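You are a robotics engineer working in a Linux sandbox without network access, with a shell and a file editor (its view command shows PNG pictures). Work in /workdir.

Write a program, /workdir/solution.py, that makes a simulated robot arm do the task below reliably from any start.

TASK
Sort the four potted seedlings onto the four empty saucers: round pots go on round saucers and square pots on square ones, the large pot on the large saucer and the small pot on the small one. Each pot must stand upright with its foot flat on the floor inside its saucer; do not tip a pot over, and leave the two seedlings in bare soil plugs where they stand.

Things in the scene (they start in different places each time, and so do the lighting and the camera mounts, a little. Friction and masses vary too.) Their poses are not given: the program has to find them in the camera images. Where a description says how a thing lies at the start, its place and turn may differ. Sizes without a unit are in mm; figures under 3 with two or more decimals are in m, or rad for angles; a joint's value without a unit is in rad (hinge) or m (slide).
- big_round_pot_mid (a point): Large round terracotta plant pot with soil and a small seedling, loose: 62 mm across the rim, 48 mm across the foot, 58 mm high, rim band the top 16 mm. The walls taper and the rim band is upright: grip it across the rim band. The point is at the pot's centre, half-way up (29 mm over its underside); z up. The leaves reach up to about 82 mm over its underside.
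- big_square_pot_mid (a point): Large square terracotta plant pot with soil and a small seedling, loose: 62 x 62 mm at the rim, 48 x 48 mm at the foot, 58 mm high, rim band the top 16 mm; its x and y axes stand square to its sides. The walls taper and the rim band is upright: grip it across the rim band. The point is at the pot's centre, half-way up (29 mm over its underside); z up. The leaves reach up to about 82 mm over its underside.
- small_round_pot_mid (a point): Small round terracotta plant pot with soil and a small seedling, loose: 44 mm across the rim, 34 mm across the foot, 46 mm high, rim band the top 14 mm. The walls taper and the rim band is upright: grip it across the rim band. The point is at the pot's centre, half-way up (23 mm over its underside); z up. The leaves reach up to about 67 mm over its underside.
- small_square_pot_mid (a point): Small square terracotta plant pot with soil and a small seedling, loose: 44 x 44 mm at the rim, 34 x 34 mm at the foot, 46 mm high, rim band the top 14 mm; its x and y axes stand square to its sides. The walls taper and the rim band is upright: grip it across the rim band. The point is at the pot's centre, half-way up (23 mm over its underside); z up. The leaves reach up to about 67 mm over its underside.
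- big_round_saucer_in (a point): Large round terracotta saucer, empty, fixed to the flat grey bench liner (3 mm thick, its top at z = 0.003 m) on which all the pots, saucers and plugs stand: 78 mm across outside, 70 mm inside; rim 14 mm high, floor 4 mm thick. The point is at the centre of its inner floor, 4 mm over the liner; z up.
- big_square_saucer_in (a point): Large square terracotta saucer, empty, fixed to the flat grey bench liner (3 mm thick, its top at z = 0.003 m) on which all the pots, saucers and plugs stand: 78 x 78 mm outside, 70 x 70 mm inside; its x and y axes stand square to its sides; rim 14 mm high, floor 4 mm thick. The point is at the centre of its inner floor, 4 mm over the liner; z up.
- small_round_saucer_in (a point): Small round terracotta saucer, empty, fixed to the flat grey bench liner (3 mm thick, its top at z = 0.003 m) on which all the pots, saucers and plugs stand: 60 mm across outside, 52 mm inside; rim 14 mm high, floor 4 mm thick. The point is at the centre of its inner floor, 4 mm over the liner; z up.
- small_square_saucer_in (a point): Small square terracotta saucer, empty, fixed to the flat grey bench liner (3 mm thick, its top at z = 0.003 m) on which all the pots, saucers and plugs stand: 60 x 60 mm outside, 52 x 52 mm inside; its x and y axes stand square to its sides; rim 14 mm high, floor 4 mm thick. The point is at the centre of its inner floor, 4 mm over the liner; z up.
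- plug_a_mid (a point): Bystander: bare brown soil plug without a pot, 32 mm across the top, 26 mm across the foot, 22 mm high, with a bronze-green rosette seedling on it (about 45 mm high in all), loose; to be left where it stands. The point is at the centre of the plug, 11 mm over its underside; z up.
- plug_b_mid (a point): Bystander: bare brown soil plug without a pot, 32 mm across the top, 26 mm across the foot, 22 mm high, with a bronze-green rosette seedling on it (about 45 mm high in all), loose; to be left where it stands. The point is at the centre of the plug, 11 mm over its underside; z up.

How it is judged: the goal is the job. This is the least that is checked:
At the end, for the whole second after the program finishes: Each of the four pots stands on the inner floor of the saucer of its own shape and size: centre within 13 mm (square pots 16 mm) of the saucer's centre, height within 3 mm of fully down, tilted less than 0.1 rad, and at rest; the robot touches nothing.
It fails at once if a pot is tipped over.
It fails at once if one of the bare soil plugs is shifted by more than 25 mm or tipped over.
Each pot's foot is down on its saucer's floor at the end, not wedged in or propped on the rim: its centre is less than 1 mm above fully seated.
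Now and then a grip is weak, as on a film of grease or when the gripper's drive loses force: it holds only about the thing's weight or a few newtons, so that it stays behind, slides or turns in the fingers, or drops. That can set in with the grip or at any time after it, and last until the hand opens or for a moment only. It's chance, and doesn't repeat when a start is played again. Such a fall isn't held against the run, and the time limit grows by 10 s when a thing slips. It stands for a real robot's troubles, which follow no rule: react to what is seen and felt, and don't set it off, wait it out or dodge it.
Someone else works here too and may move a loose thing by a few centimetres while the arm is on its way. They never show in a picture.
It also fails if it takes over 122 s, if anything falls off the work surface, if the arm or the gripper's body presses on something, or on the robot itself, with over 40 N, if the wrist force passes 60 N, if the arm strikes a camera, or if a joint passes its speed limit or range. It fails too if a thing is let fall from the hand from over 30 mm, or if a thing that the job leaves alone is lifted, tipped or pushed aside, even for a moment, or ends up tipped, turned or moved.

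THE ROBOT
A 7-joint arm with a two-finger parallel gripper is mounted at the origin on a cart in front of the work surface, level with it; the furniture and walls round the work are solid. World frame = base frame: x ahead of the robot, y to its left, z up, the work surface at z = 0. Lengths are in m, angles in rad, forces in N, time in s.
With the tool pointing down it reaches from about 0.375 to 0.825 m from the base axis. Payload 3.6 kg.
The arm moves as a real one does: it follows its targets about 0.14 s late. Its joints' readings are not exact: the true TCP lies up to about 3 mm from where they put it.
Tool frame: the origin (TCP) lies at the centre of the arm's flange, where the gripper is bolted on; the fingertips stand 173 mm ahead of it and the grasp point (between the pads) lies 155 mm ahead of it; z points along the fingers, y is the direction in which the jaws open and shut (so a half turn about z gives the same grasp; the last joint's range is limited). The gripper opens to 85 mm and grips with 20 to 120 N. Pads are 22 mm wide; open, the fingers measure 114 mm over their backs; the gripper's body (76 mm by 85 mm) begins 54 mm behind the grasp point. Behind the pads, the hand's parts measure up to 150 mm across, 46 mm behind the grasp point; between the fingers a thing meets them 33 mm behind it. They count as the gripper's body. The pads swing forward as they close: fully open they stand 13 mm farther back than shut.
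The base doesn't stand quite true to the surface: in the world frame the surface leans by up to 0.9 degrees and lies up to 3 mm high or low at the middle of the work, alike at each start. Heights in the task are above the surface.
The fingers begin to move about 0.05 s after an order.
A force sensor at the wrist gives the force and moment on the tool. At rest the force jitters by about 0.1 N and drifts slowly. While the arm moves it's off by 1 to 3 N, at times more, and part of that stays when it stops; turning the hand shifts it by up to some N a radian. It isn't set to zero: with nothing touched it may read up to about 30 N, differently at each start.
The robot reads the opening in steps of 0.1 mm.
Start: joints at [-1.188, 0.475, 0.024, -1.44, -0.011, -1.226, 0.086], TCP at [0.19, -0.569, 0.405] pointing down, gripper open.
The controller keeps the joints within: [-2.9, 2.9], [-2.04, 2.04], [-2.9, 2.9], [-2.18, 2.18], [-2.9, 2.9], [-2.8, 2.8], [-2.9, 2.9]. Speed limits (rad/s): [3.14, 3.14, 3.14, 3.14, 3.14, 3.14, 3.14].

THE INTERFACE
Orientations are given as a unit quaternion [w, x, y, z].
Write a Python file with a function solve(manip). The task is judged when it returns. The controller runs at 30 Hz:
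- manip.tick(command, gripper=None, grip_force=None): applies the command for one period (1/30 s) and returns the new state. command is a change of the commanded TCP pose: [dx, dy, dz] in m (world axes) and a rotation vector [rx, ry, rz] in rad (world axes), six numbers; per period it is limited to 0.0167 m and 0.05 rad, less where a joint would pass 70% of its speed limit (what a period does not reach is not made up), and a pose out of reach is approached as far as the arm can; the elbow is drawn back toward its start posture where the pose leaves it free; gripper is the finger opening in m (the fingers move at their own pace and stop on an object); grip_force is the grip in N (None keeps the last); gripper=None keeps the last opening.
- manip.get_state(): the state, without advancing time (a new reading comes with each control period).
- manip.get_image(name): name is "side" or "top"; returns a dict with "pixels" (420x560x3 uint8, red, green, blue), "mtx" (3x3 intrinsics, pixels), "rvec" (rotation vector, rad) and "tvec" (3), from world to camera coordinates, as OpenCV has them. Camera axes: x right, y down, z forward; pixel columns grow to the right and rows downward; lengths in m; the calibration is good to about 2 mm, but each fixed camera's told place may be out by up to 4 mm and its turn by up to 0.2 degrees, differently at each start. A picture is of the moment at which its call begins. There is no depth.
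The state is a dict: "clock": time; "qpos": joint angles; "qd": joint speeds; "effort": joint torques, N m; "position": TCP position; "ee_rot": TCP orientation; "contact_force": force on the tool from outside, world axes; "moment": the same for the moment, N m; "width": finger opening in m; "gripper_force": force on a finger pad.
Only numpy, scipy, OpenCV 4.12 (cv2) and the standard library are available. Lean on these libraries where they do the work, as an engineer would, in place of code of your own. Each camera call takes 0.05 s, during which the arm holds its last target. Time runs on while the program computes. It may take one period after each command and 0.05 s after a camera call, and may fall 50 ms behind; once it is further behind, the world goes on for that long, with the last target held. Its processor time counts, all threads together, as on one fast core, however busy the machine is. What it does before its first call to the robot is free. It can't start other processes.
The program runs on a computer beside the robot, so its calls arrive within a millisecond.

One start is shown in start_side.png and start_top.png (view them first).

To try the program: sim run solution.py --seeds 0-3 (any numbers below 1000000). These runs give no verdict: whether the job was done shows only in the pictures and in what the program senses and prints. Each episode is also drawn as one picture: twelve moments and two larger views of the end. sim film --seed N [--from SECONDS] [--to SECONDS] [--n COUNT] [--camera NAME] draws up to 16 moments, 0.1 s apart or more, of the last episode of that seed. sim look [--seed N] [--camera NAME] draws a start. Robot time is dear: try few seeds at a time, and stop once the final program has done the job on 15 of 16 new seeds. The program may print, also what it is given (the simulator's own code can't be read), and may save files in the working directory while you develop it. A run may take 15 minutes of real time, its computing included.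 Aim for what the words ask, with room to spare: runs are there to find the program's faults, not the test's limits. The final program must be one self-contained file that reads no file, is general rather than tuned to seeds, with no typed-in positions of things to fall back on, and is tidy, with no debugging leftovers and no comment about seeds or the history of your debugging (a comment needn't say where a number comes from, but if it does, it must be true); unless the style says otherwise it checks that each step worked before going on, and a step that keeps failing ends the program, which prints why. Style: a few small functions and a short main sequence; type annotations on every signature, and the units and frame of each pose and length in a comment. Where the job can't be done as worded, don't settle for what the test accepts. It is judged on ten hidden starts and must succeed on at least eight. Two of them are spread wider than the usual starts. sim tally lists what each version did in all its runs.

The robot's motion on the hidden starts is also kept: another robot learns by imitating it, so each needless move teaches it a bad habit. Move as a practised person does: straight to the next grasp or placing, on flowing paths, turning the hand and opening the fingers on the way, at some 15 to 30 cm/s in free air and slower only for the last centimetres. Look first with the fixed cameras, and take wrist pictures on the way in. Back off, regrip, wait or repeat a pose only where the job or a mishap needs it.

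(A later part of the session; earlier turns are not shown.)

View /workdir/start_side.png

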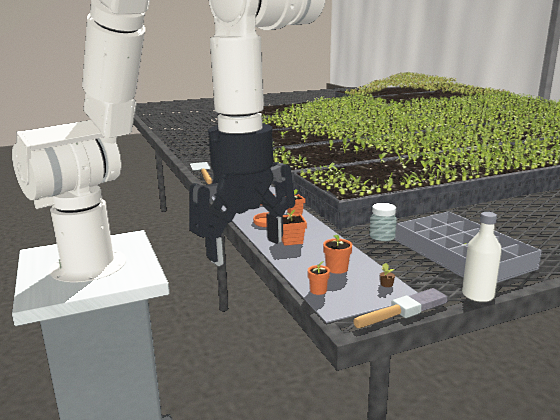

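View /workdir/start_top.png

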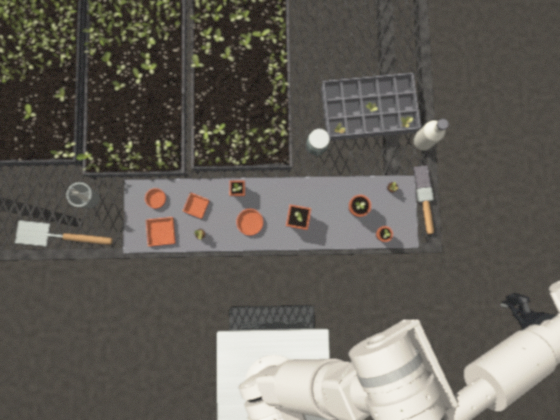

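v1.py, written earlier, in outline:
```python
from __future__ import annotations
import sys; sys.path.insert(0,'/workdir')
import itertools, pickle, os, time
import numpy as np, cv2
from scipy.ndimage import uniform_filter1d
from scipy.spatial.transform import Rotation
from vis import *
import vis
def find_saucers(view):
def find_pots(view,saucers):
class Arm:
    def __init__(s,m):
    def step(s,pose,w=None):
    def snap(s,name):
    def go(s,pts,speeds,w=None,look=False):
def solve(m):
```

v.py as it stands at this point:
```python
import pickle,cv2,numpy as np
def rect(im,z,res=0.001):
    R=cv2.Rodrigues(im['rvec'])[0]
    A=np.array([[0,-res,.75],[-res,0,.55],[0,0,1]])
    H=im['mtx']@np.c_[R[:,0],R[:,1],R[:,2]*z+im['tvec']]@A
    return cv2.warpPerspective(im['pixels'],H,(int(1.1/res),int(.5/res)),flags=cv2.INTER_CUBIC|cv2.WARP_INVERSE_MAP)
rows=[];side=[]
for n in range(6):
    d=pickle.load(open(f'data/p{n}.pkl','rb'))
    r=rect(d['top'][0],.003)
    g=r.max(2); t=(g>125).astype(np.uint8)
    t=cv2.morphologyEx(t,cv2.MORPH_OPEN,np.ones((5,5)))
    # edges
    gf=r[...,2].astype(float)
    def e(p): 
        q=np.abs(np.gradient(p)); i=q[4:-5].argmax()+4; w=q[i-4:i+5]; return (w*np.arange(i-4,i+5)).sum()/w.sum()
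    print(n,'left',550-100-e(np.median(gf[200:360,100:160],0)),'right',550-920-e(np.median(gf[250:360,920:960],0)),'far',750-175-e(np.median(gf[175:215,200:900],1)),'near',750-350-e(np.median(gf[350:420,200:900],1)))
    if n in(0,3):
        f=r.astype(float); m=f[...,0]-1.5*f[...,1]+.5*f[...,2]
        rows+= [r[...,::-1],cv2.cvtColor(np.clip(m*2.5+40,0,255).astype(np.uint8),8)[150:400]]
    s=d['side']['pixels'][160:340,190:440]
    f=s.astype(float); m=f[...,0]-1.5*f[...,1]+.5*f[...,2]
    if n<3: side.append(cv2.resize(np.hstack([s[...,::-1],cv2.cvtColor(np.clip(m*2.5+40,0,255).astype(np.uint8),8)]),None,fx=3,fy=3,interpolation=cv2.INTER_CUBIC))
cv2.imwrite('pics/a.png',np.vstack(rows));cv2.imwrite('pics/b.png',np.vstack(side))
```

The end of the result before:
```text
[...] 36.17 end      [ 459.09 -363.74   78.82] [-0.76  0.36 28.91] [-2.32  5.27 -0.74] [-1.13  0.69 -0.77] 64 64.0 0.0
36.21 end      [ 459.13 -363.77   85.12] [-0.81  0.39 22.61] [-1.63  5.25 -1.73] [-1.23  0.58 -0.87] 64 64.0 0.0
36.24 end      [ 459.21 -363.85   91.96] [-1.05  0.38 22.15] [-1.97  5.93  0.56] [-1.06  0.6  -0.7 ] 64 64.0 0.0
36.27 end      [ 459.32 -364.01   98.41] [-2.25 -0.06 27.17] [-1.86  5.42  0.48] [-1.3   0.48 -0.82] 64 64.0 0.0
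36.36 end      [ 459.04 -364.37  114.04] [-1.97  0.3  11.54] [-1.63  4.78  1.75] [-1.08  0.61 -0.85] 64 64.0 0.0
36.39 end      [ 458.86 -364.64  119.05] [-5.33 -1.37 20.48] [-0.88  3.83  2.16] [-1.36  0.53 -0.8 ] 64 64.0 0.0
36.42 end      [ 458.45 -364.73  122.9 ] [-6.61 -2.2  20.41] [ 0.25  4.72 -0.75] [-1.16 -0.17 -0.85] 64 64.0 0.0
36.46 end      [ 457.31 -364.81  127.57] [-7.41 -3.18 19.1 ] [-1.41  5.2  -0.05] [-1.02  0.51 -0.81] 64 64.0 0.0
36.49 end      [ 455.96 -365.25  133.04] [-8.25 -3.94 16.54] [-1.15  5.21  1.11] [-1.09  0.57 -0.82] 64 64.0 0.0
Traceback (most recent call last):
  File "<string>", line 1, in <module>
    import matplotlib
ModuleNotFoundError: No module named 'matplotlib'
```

```bash
cd /workdir; cat > v3.py <<'E'
from v1 import *
log,ims=pickle.load(open('data/r13733188.pkl','rb'))
T=[];Sd=[]
for name,t,tag,pos,im in ims:
    if 9.9<t<13.5 or 17<t<24:
        p=im['pixels'][...,::-1]
        c=cv2.resize(p[160:270,110:430] if name=='top' else p[130:330,200:420],None,fx=1.5,fy=1.5)
        cv2.putText(c,f'{t:.1f} {tag[:5]} {pos[1]:.2f} {pos[2]-.155:.2f}',(2,12),0,.45,(0,255,255))
        (T if name=='top' else Sd).append(c)
def grid(L,n):
    L=L+[L[0]*0]*(-len(L)%n); return np.vstack([np.hstack(L[i:i+n]) for i in range(0,len(L),n)])
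cv2.imwrite('pics/a.png',grid(T,3));cv2.imwrite('pics/b.png',grid(Sd,5))
S=find_saucers(View(ims[0][4]))
print([(t.kind.name,t.xy.round(3),round(q,2),int(b)) for t,q,b in vis.find(View(ims[-1][4]),POTS,S,True)])
v=View(ims[-1][4]); cv2.imwrite('pics/c.png',cv2.resize(np.vstack([v.pixels[160:270,110:430,::-1],np.dstack([v.red[160:270,110:430]*2.5]*3)]).clip(0,255).astype(np.uint8),None,fx=4,fy=4,interpolation=cv2.INTER_CUBIC))
E
python3 v3.py
```

View /workdir/pics/a.png

View /workdir/pics/b.png

View /workdir/pics/c.png

```text
[('big square', array([ 0.503, -0.341]), np.float64(0.97), 432), ('big square', array([ 0.524, -0.053]), np.float64(0.43), 366), ('big round', array([ 0.447, -0.22 ]), np.float64(0.28), 300), ('small square', array([0.509, 0.314]), np.float64(0.55), 248), ('big square', array([ 0.486, -0.411]), np.float64(0.2), 85)]
```

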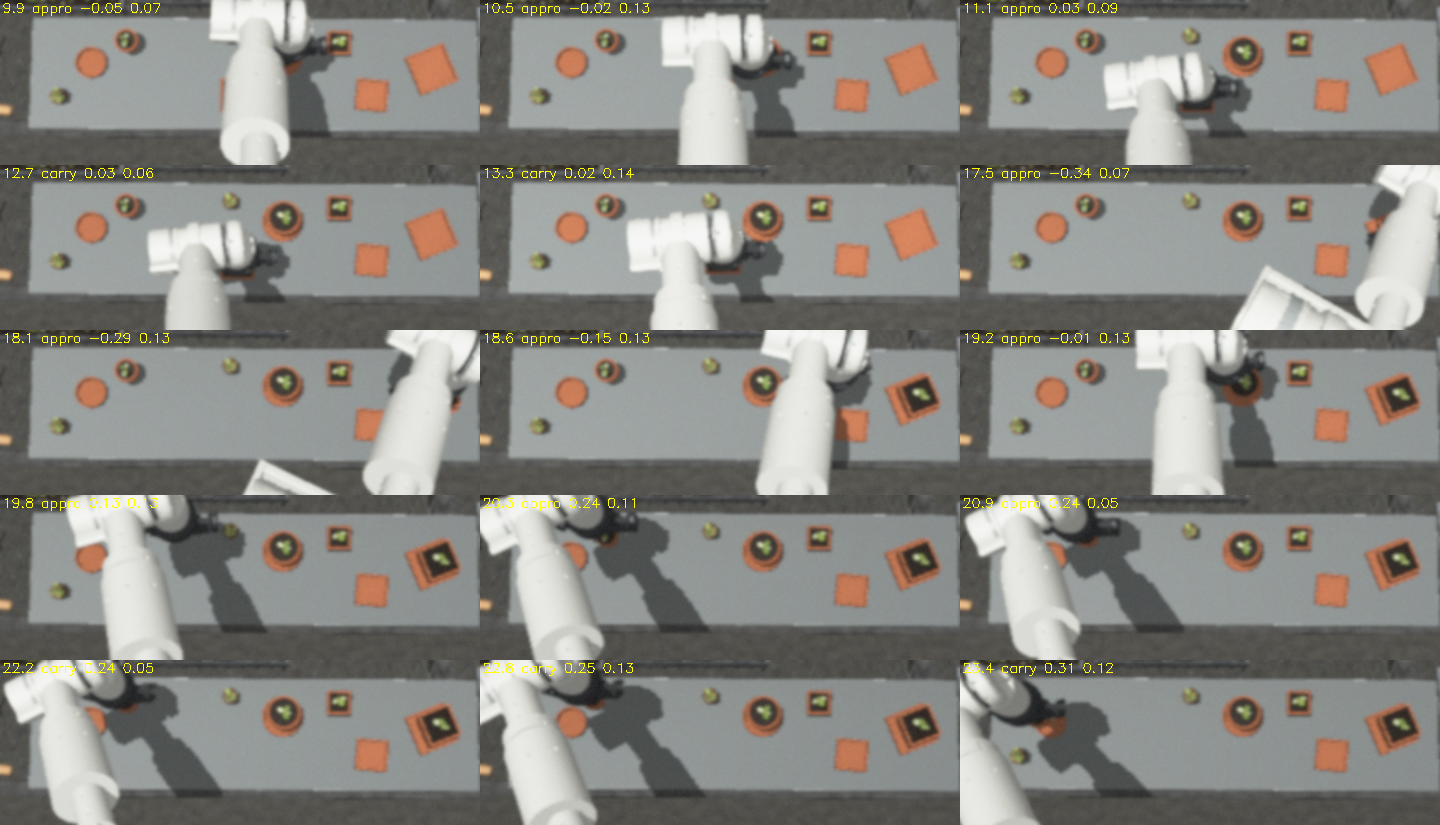

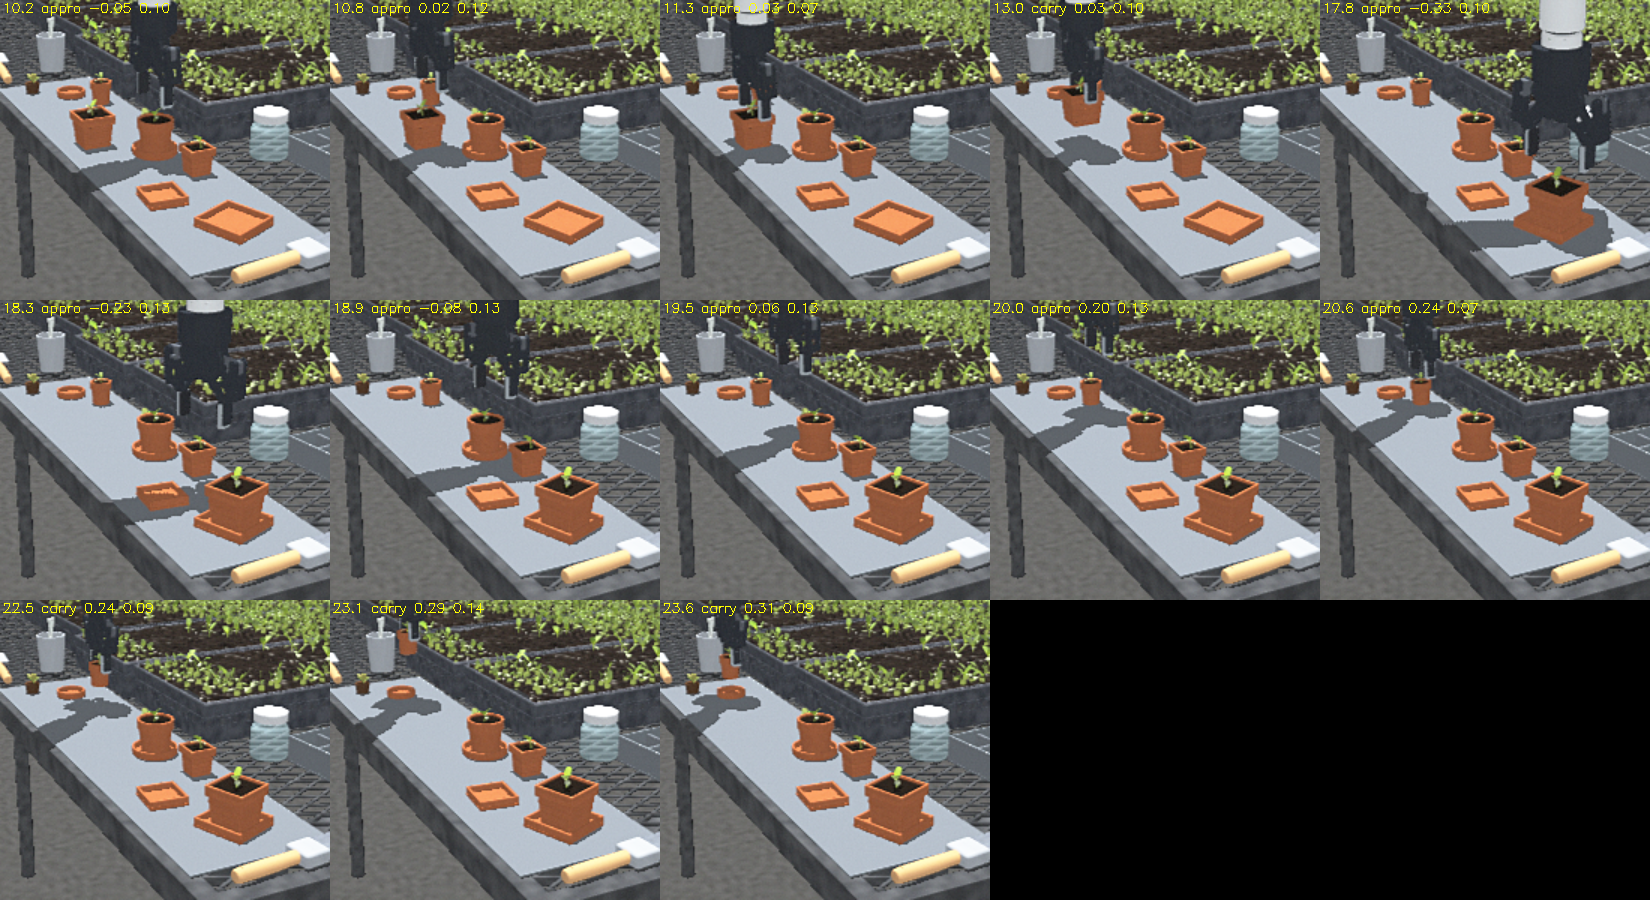

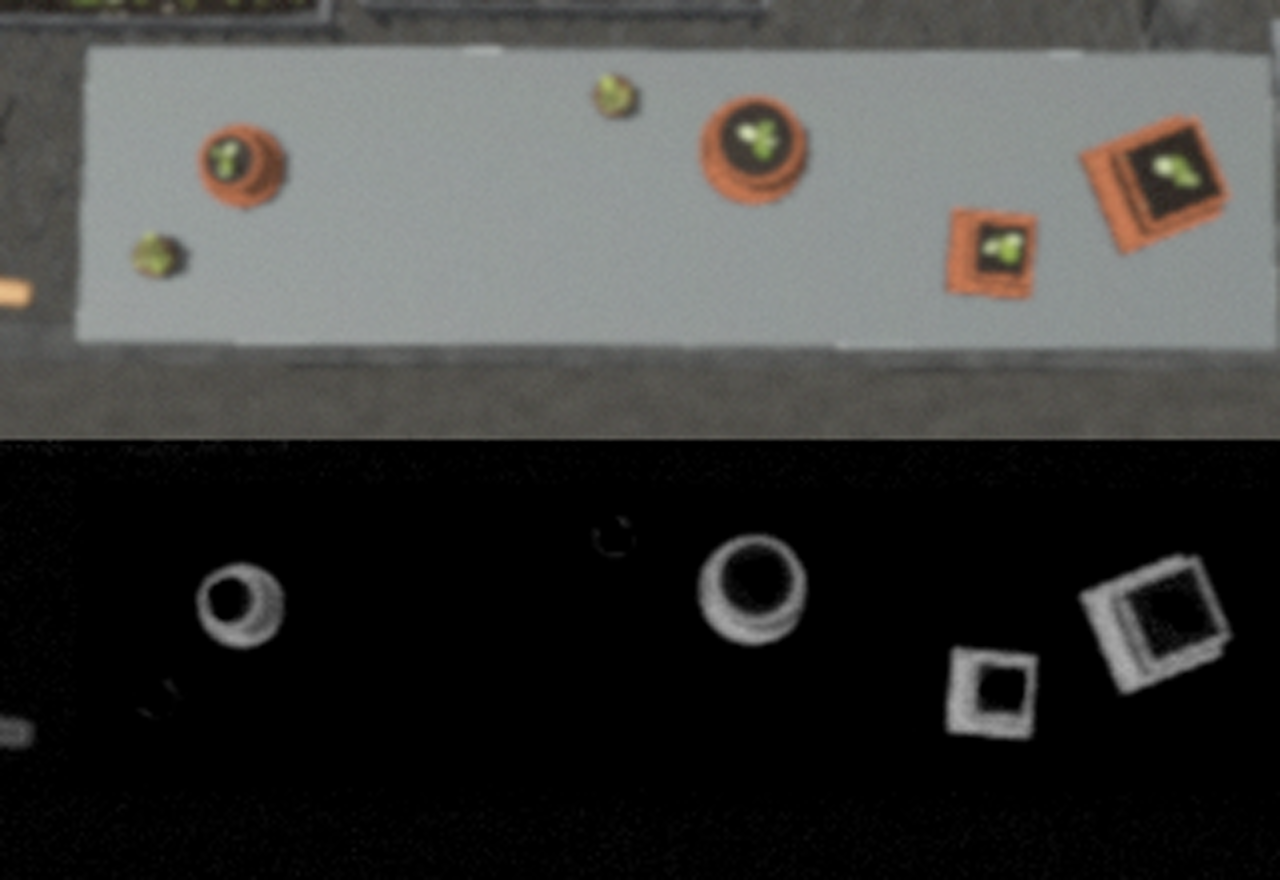

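```bash
cd /workdir; sed '/^def run(a)/,$d' t1.py > t2.py; cat >> t2.py <<'E'
def run(a):
    for x,y in [(.42,-.41),(.575,-.27),(.42,-.11),(.42,.26),(.57,.40)]:
        a.go([np.r_[a.pose[:2],max(.13,a.pose[2]),a.pose[3]],np.r_[x,y,.13,0],np.r_[x,y,.034,0]],[.2,.28,.15],0.)
        for _ in range(8): a.step(a.pose)
        f0=a.st['contact_force'][2]
        while a.pose[2]>0.005 and a.st['contact_force'][2]-f0<3: a.step(a.pose-[0,0,.012*DT,0])
        print(x,y,round((a.st['position'][2]-.173)*1000,2),a.st['width'])
        a.step(a.pose+[0,0,.003,0])
E
sim run t2.py --seeds 0
cat > v4.py <<'E'
from v1 import *
import glob
Z=4
def ring(t,h,w):
    a=t.yaw+np.pi/4+np.arange(4)*np.pi/2 if t.kind.square else np.arange(20)*np.pi/10
    r=w/2*(2**.5 if t.kind.square else 1)
    return np.c_[t.xy+r*np.c_[np.cos(a),np.sin(a)],np.full(len(a),t.base+h-.0078*t.xy[1])]
def sil(v,t,org,shape,hole=True):
    k=t.kind; m=np.zeros(shape,np.uint8)
    def fill(rs,c): cv2.fillConvexPoly(m,cv2.convexHull(((v.project(np.vstack(rs))-org+.5)*Z).astype(np.int32)),c)
    fill([ring(t,k.height,k.width),ring(t,k.height-k.band,k.width)],1)
    fill([ring(t,k.height-k.band,k.width-.003),ring(t,0,k.foot)],1)
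    if k.band and hole: fill([ring(t,k.height-.002,k.width-.012)],0)
    return m
def shift(v,t,others):
    org=v.project(np.r_[t.xy,.03]).astype(int)-45
    p=cv2.resize(v.pixels[org[1]:org[1]+90,org[0]:org[0]+90],None,fx=Z,fy=Z)
    e=np.clip((p[...,0]-p[...,1])/(p[...,0]+30)/.15-1,-1,1)
    for o in others: e[cv2.dilate(sil(v,o,org,e.shape,False),np.ones((17,17)))>0]=0
    m=sil(v,t,org,e.shape)[60:-60,60:-60].astype(np.float32)
    sc=cv2.matchTemplate(e,m,cv2.TM_CCORR)/m.sum()
    _,b,_,loc=cv2.minMaxLoc(sc); return (np.array(loc)-60)/Z,round(b,2)
for f in ['data/r13733188.pkl','data/r13738791.pkl']:
    log,ims=pickle.load(open(f,'rb')); v=View(ims[0][4]); S=find_saucers(v); P=list(find_pots(v,S).values()); A=S+P
    print([(a.kind.name,a.xy.round(2)) for a in A])
    for name,t,tag,pos,im in ims:
        if name=='side' and tag=='approach big round':
            v=View(im); print(round(t,1),round(pos[2]-.155,3),*[('%5.2f %5.2f %.2f|'%(*r[0],r[1])) for r in [shift(v,a,[o for o in A if o is not a]) for a in A]])
E
python3 v4.py
```

```text
seed 0: ran (21.43 s)
  peaks (forces smoothed over 0.04 s; joint_speed as a share of its limit): {'wrist_N': 14.36, 'joint_speed': 0.27}
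  printed:
    0.42 -0.41 7.15 -0.0
    0.575 -0.27 5.57 0.0
    0.42 -0.11 4.98 0.0
    0.42 0.26 1.91 0.0
    0.57 0.4 0.09 0.0
seed 0 drawn, picture: /workdir/pics/film_9_0.png
1 run
[('big round s', array([ 0.52, -0.05])), ('big square s', array([ 0.5 , -0.34])), ('small round s', array([0.51, 0.31])), ('small square s', array([ 0.45, -0.22])), ('small round', array([0.55, 0.24])), ('small square', array([ 0.55, -0.16])), ('big round', array([0.45, 0.13])), ('big square', array([0.44, 0.03]))]
0.8 0.243 -1.50  0.25 0.84| -2.00  0.50 0.92| 13.75  7.25 0.00| -1.50  0.50 0.90| -2.50  4.50 0.18| -1.75  0.25 0.73|  3.00  4.00 0.00| -2.25 -0.25 0.53|
1.3 0.226 -1.50  0.25 0.84| -2.00  0.50 0.92| -1.25  0.25 0.21| -1.50  0.50 0.90| -8.00  3.00 0.12| -1.75  0.25 0.73| -1.00  0.00 0.18| -2.25 -0.25 0.56|
1.9 0.211 -1.50  0.25 0.84| -2.00  0.50 0.92| -1.25  0.25 0.21| -1.50  0.50 0.90| -1.50  0.00 0.58| -1.75  0.25 0.73| -1.00  0.00 0.18| -2.25 -0.25 0.56|
2.4 0.187 -1.50  0.25 0.84| -2.00  0.50 0.92| -1.25  0.25 0.21| -1.50  0.50 0.90| -1.50  0.00 0.58| -1.75  0.25 0.73| -1.00  0.00 0.18| -2.25 -0.25 0.56|
3.0 0.162 -1.50  0.25 0.84| -2.00  0.50 0.92| -1.25  0.25 0.21| -1.50  0.50 0.91| -1.50  0.00 0.58| -1.75  0.25 0.73| -1.00  0.00 0.18| -2.25 -0.25 0.56|
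3.5 0.14 -1.50  0.25 0.84| -2.00  0.50 0.92| -1.25  0.25 0.21| -1.50  0.50 0.90| -1.50  0.00 0.58| -1.75  0.25 0.73| -1.00  0.00 0.18| -2.25 -0.25 0.56|
4.1 0.092 -1.50  0.25 0.84| -2.00  0.50 0.92| -1.25  0.25 0.20| -1.50  0.50 0.90| -1.75  0.00 0.44| -1.75  0.25 0.73| -1.00  0.00 0.19| -2.25 -0.25 0.57|
[('big round s', array([ 0.53, -0.28])), ('big square s', array([ 0.44, -0.16])), ('small round s', array([ 0.54, -0.04])), ('small square s', array([ 0.46, -0.36])), ('small round', array([0.44, 0.08])), ('small square', array([ 0.53, -0.19])), ('big round', array([0.43, 0.34])), ('big square', array([0.54, 0.22]))]
0.8 0.243  3.75  0.75 0.88|  3.50  1.00 0.93|  3.25  0.75 0.84|  4.00  1.00 0.94|  3.00  0.25 0.65|  3.50  0.75 0.80| -12.25 -6.00 -0.52| -9.75 15.00 -0.15|
1.3 0.225  3.75  0.75 0.88|  3.50  1.00 0.93|  3.25  0.75 0.84|  4.00  1.00 0.94|  2.75  0.00 0.86|  3.50  0.75 0.81|  2.50  0.50 0.93| -10.75 14.75 -0.14|
1.9 0.21  3.75  0.75 0.89|  3.50  1.00 0.93|  3.25  0.75 0.84|  4.00  1.00 0.94|  2.75  0.00 0.86|  3.50  0.75 0.81|  2.50  0.50 0.93|  3.00  0.50 0.85|
2.5 0.19  3.75  0.75 0.89|  3.50  1.00 0.93|  3.25  0.75 0.84|  4.00  1.00 0.94|  2.75  0.25 0.86|  3.50  0.75 0.81|  2.50  0.50 0.93|  3.00  0.50 0.85|
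3.0 0.173  3.75  0.75 0.89|  3.50  1.00 0.93|  3.25  0.75 0.84|  4.00  1.00 0.94|  2.75  0.00 0.86|  3.50  0.75 0.81|  2.50  0.50 0.93|  3.25  0.25 0.81|
3.6 0.159  3.75  0.75 0.89|  3.50  1.00 0.94|  3.25  0.75 0.85|  4.00  1.00 0.95|  2.75  0.25 0.86|  3.50  0.75 0.81|  2.50  0.50 0.93|  3.00  0.50 0.85|
4.2 0.142  3.75  0.75 0.89|  3.50  1.00 0.94|  3.25  0.75 0.85|  4.00  1.00 0.95|  2.75  0.00 0.86|  3.50  0.75 0.81|  2.50  0.50 0.93|  3.00  0.50 0.85|
4.7 0.112  3.75  0.75 0.89|  3.50  1.00 0.94|  3.25  0.75 0.85|  4.00  1.00 0.95|  2.75  0.00 0.85|  3.50  0.75 0.82|  2.50  0.50 0.92|  3.00  0.50 0.85|
5.3 0.063  3.75  0.75 0.89|  3.50  1.00 0.94|  3.25  0.75 0.85|  4.00  1.00 0.95|  2.75  0.00 0.85|  3.50  0.75 0.82|  2.50  0.75 0.81|  3.00  0.50 0.85|
```

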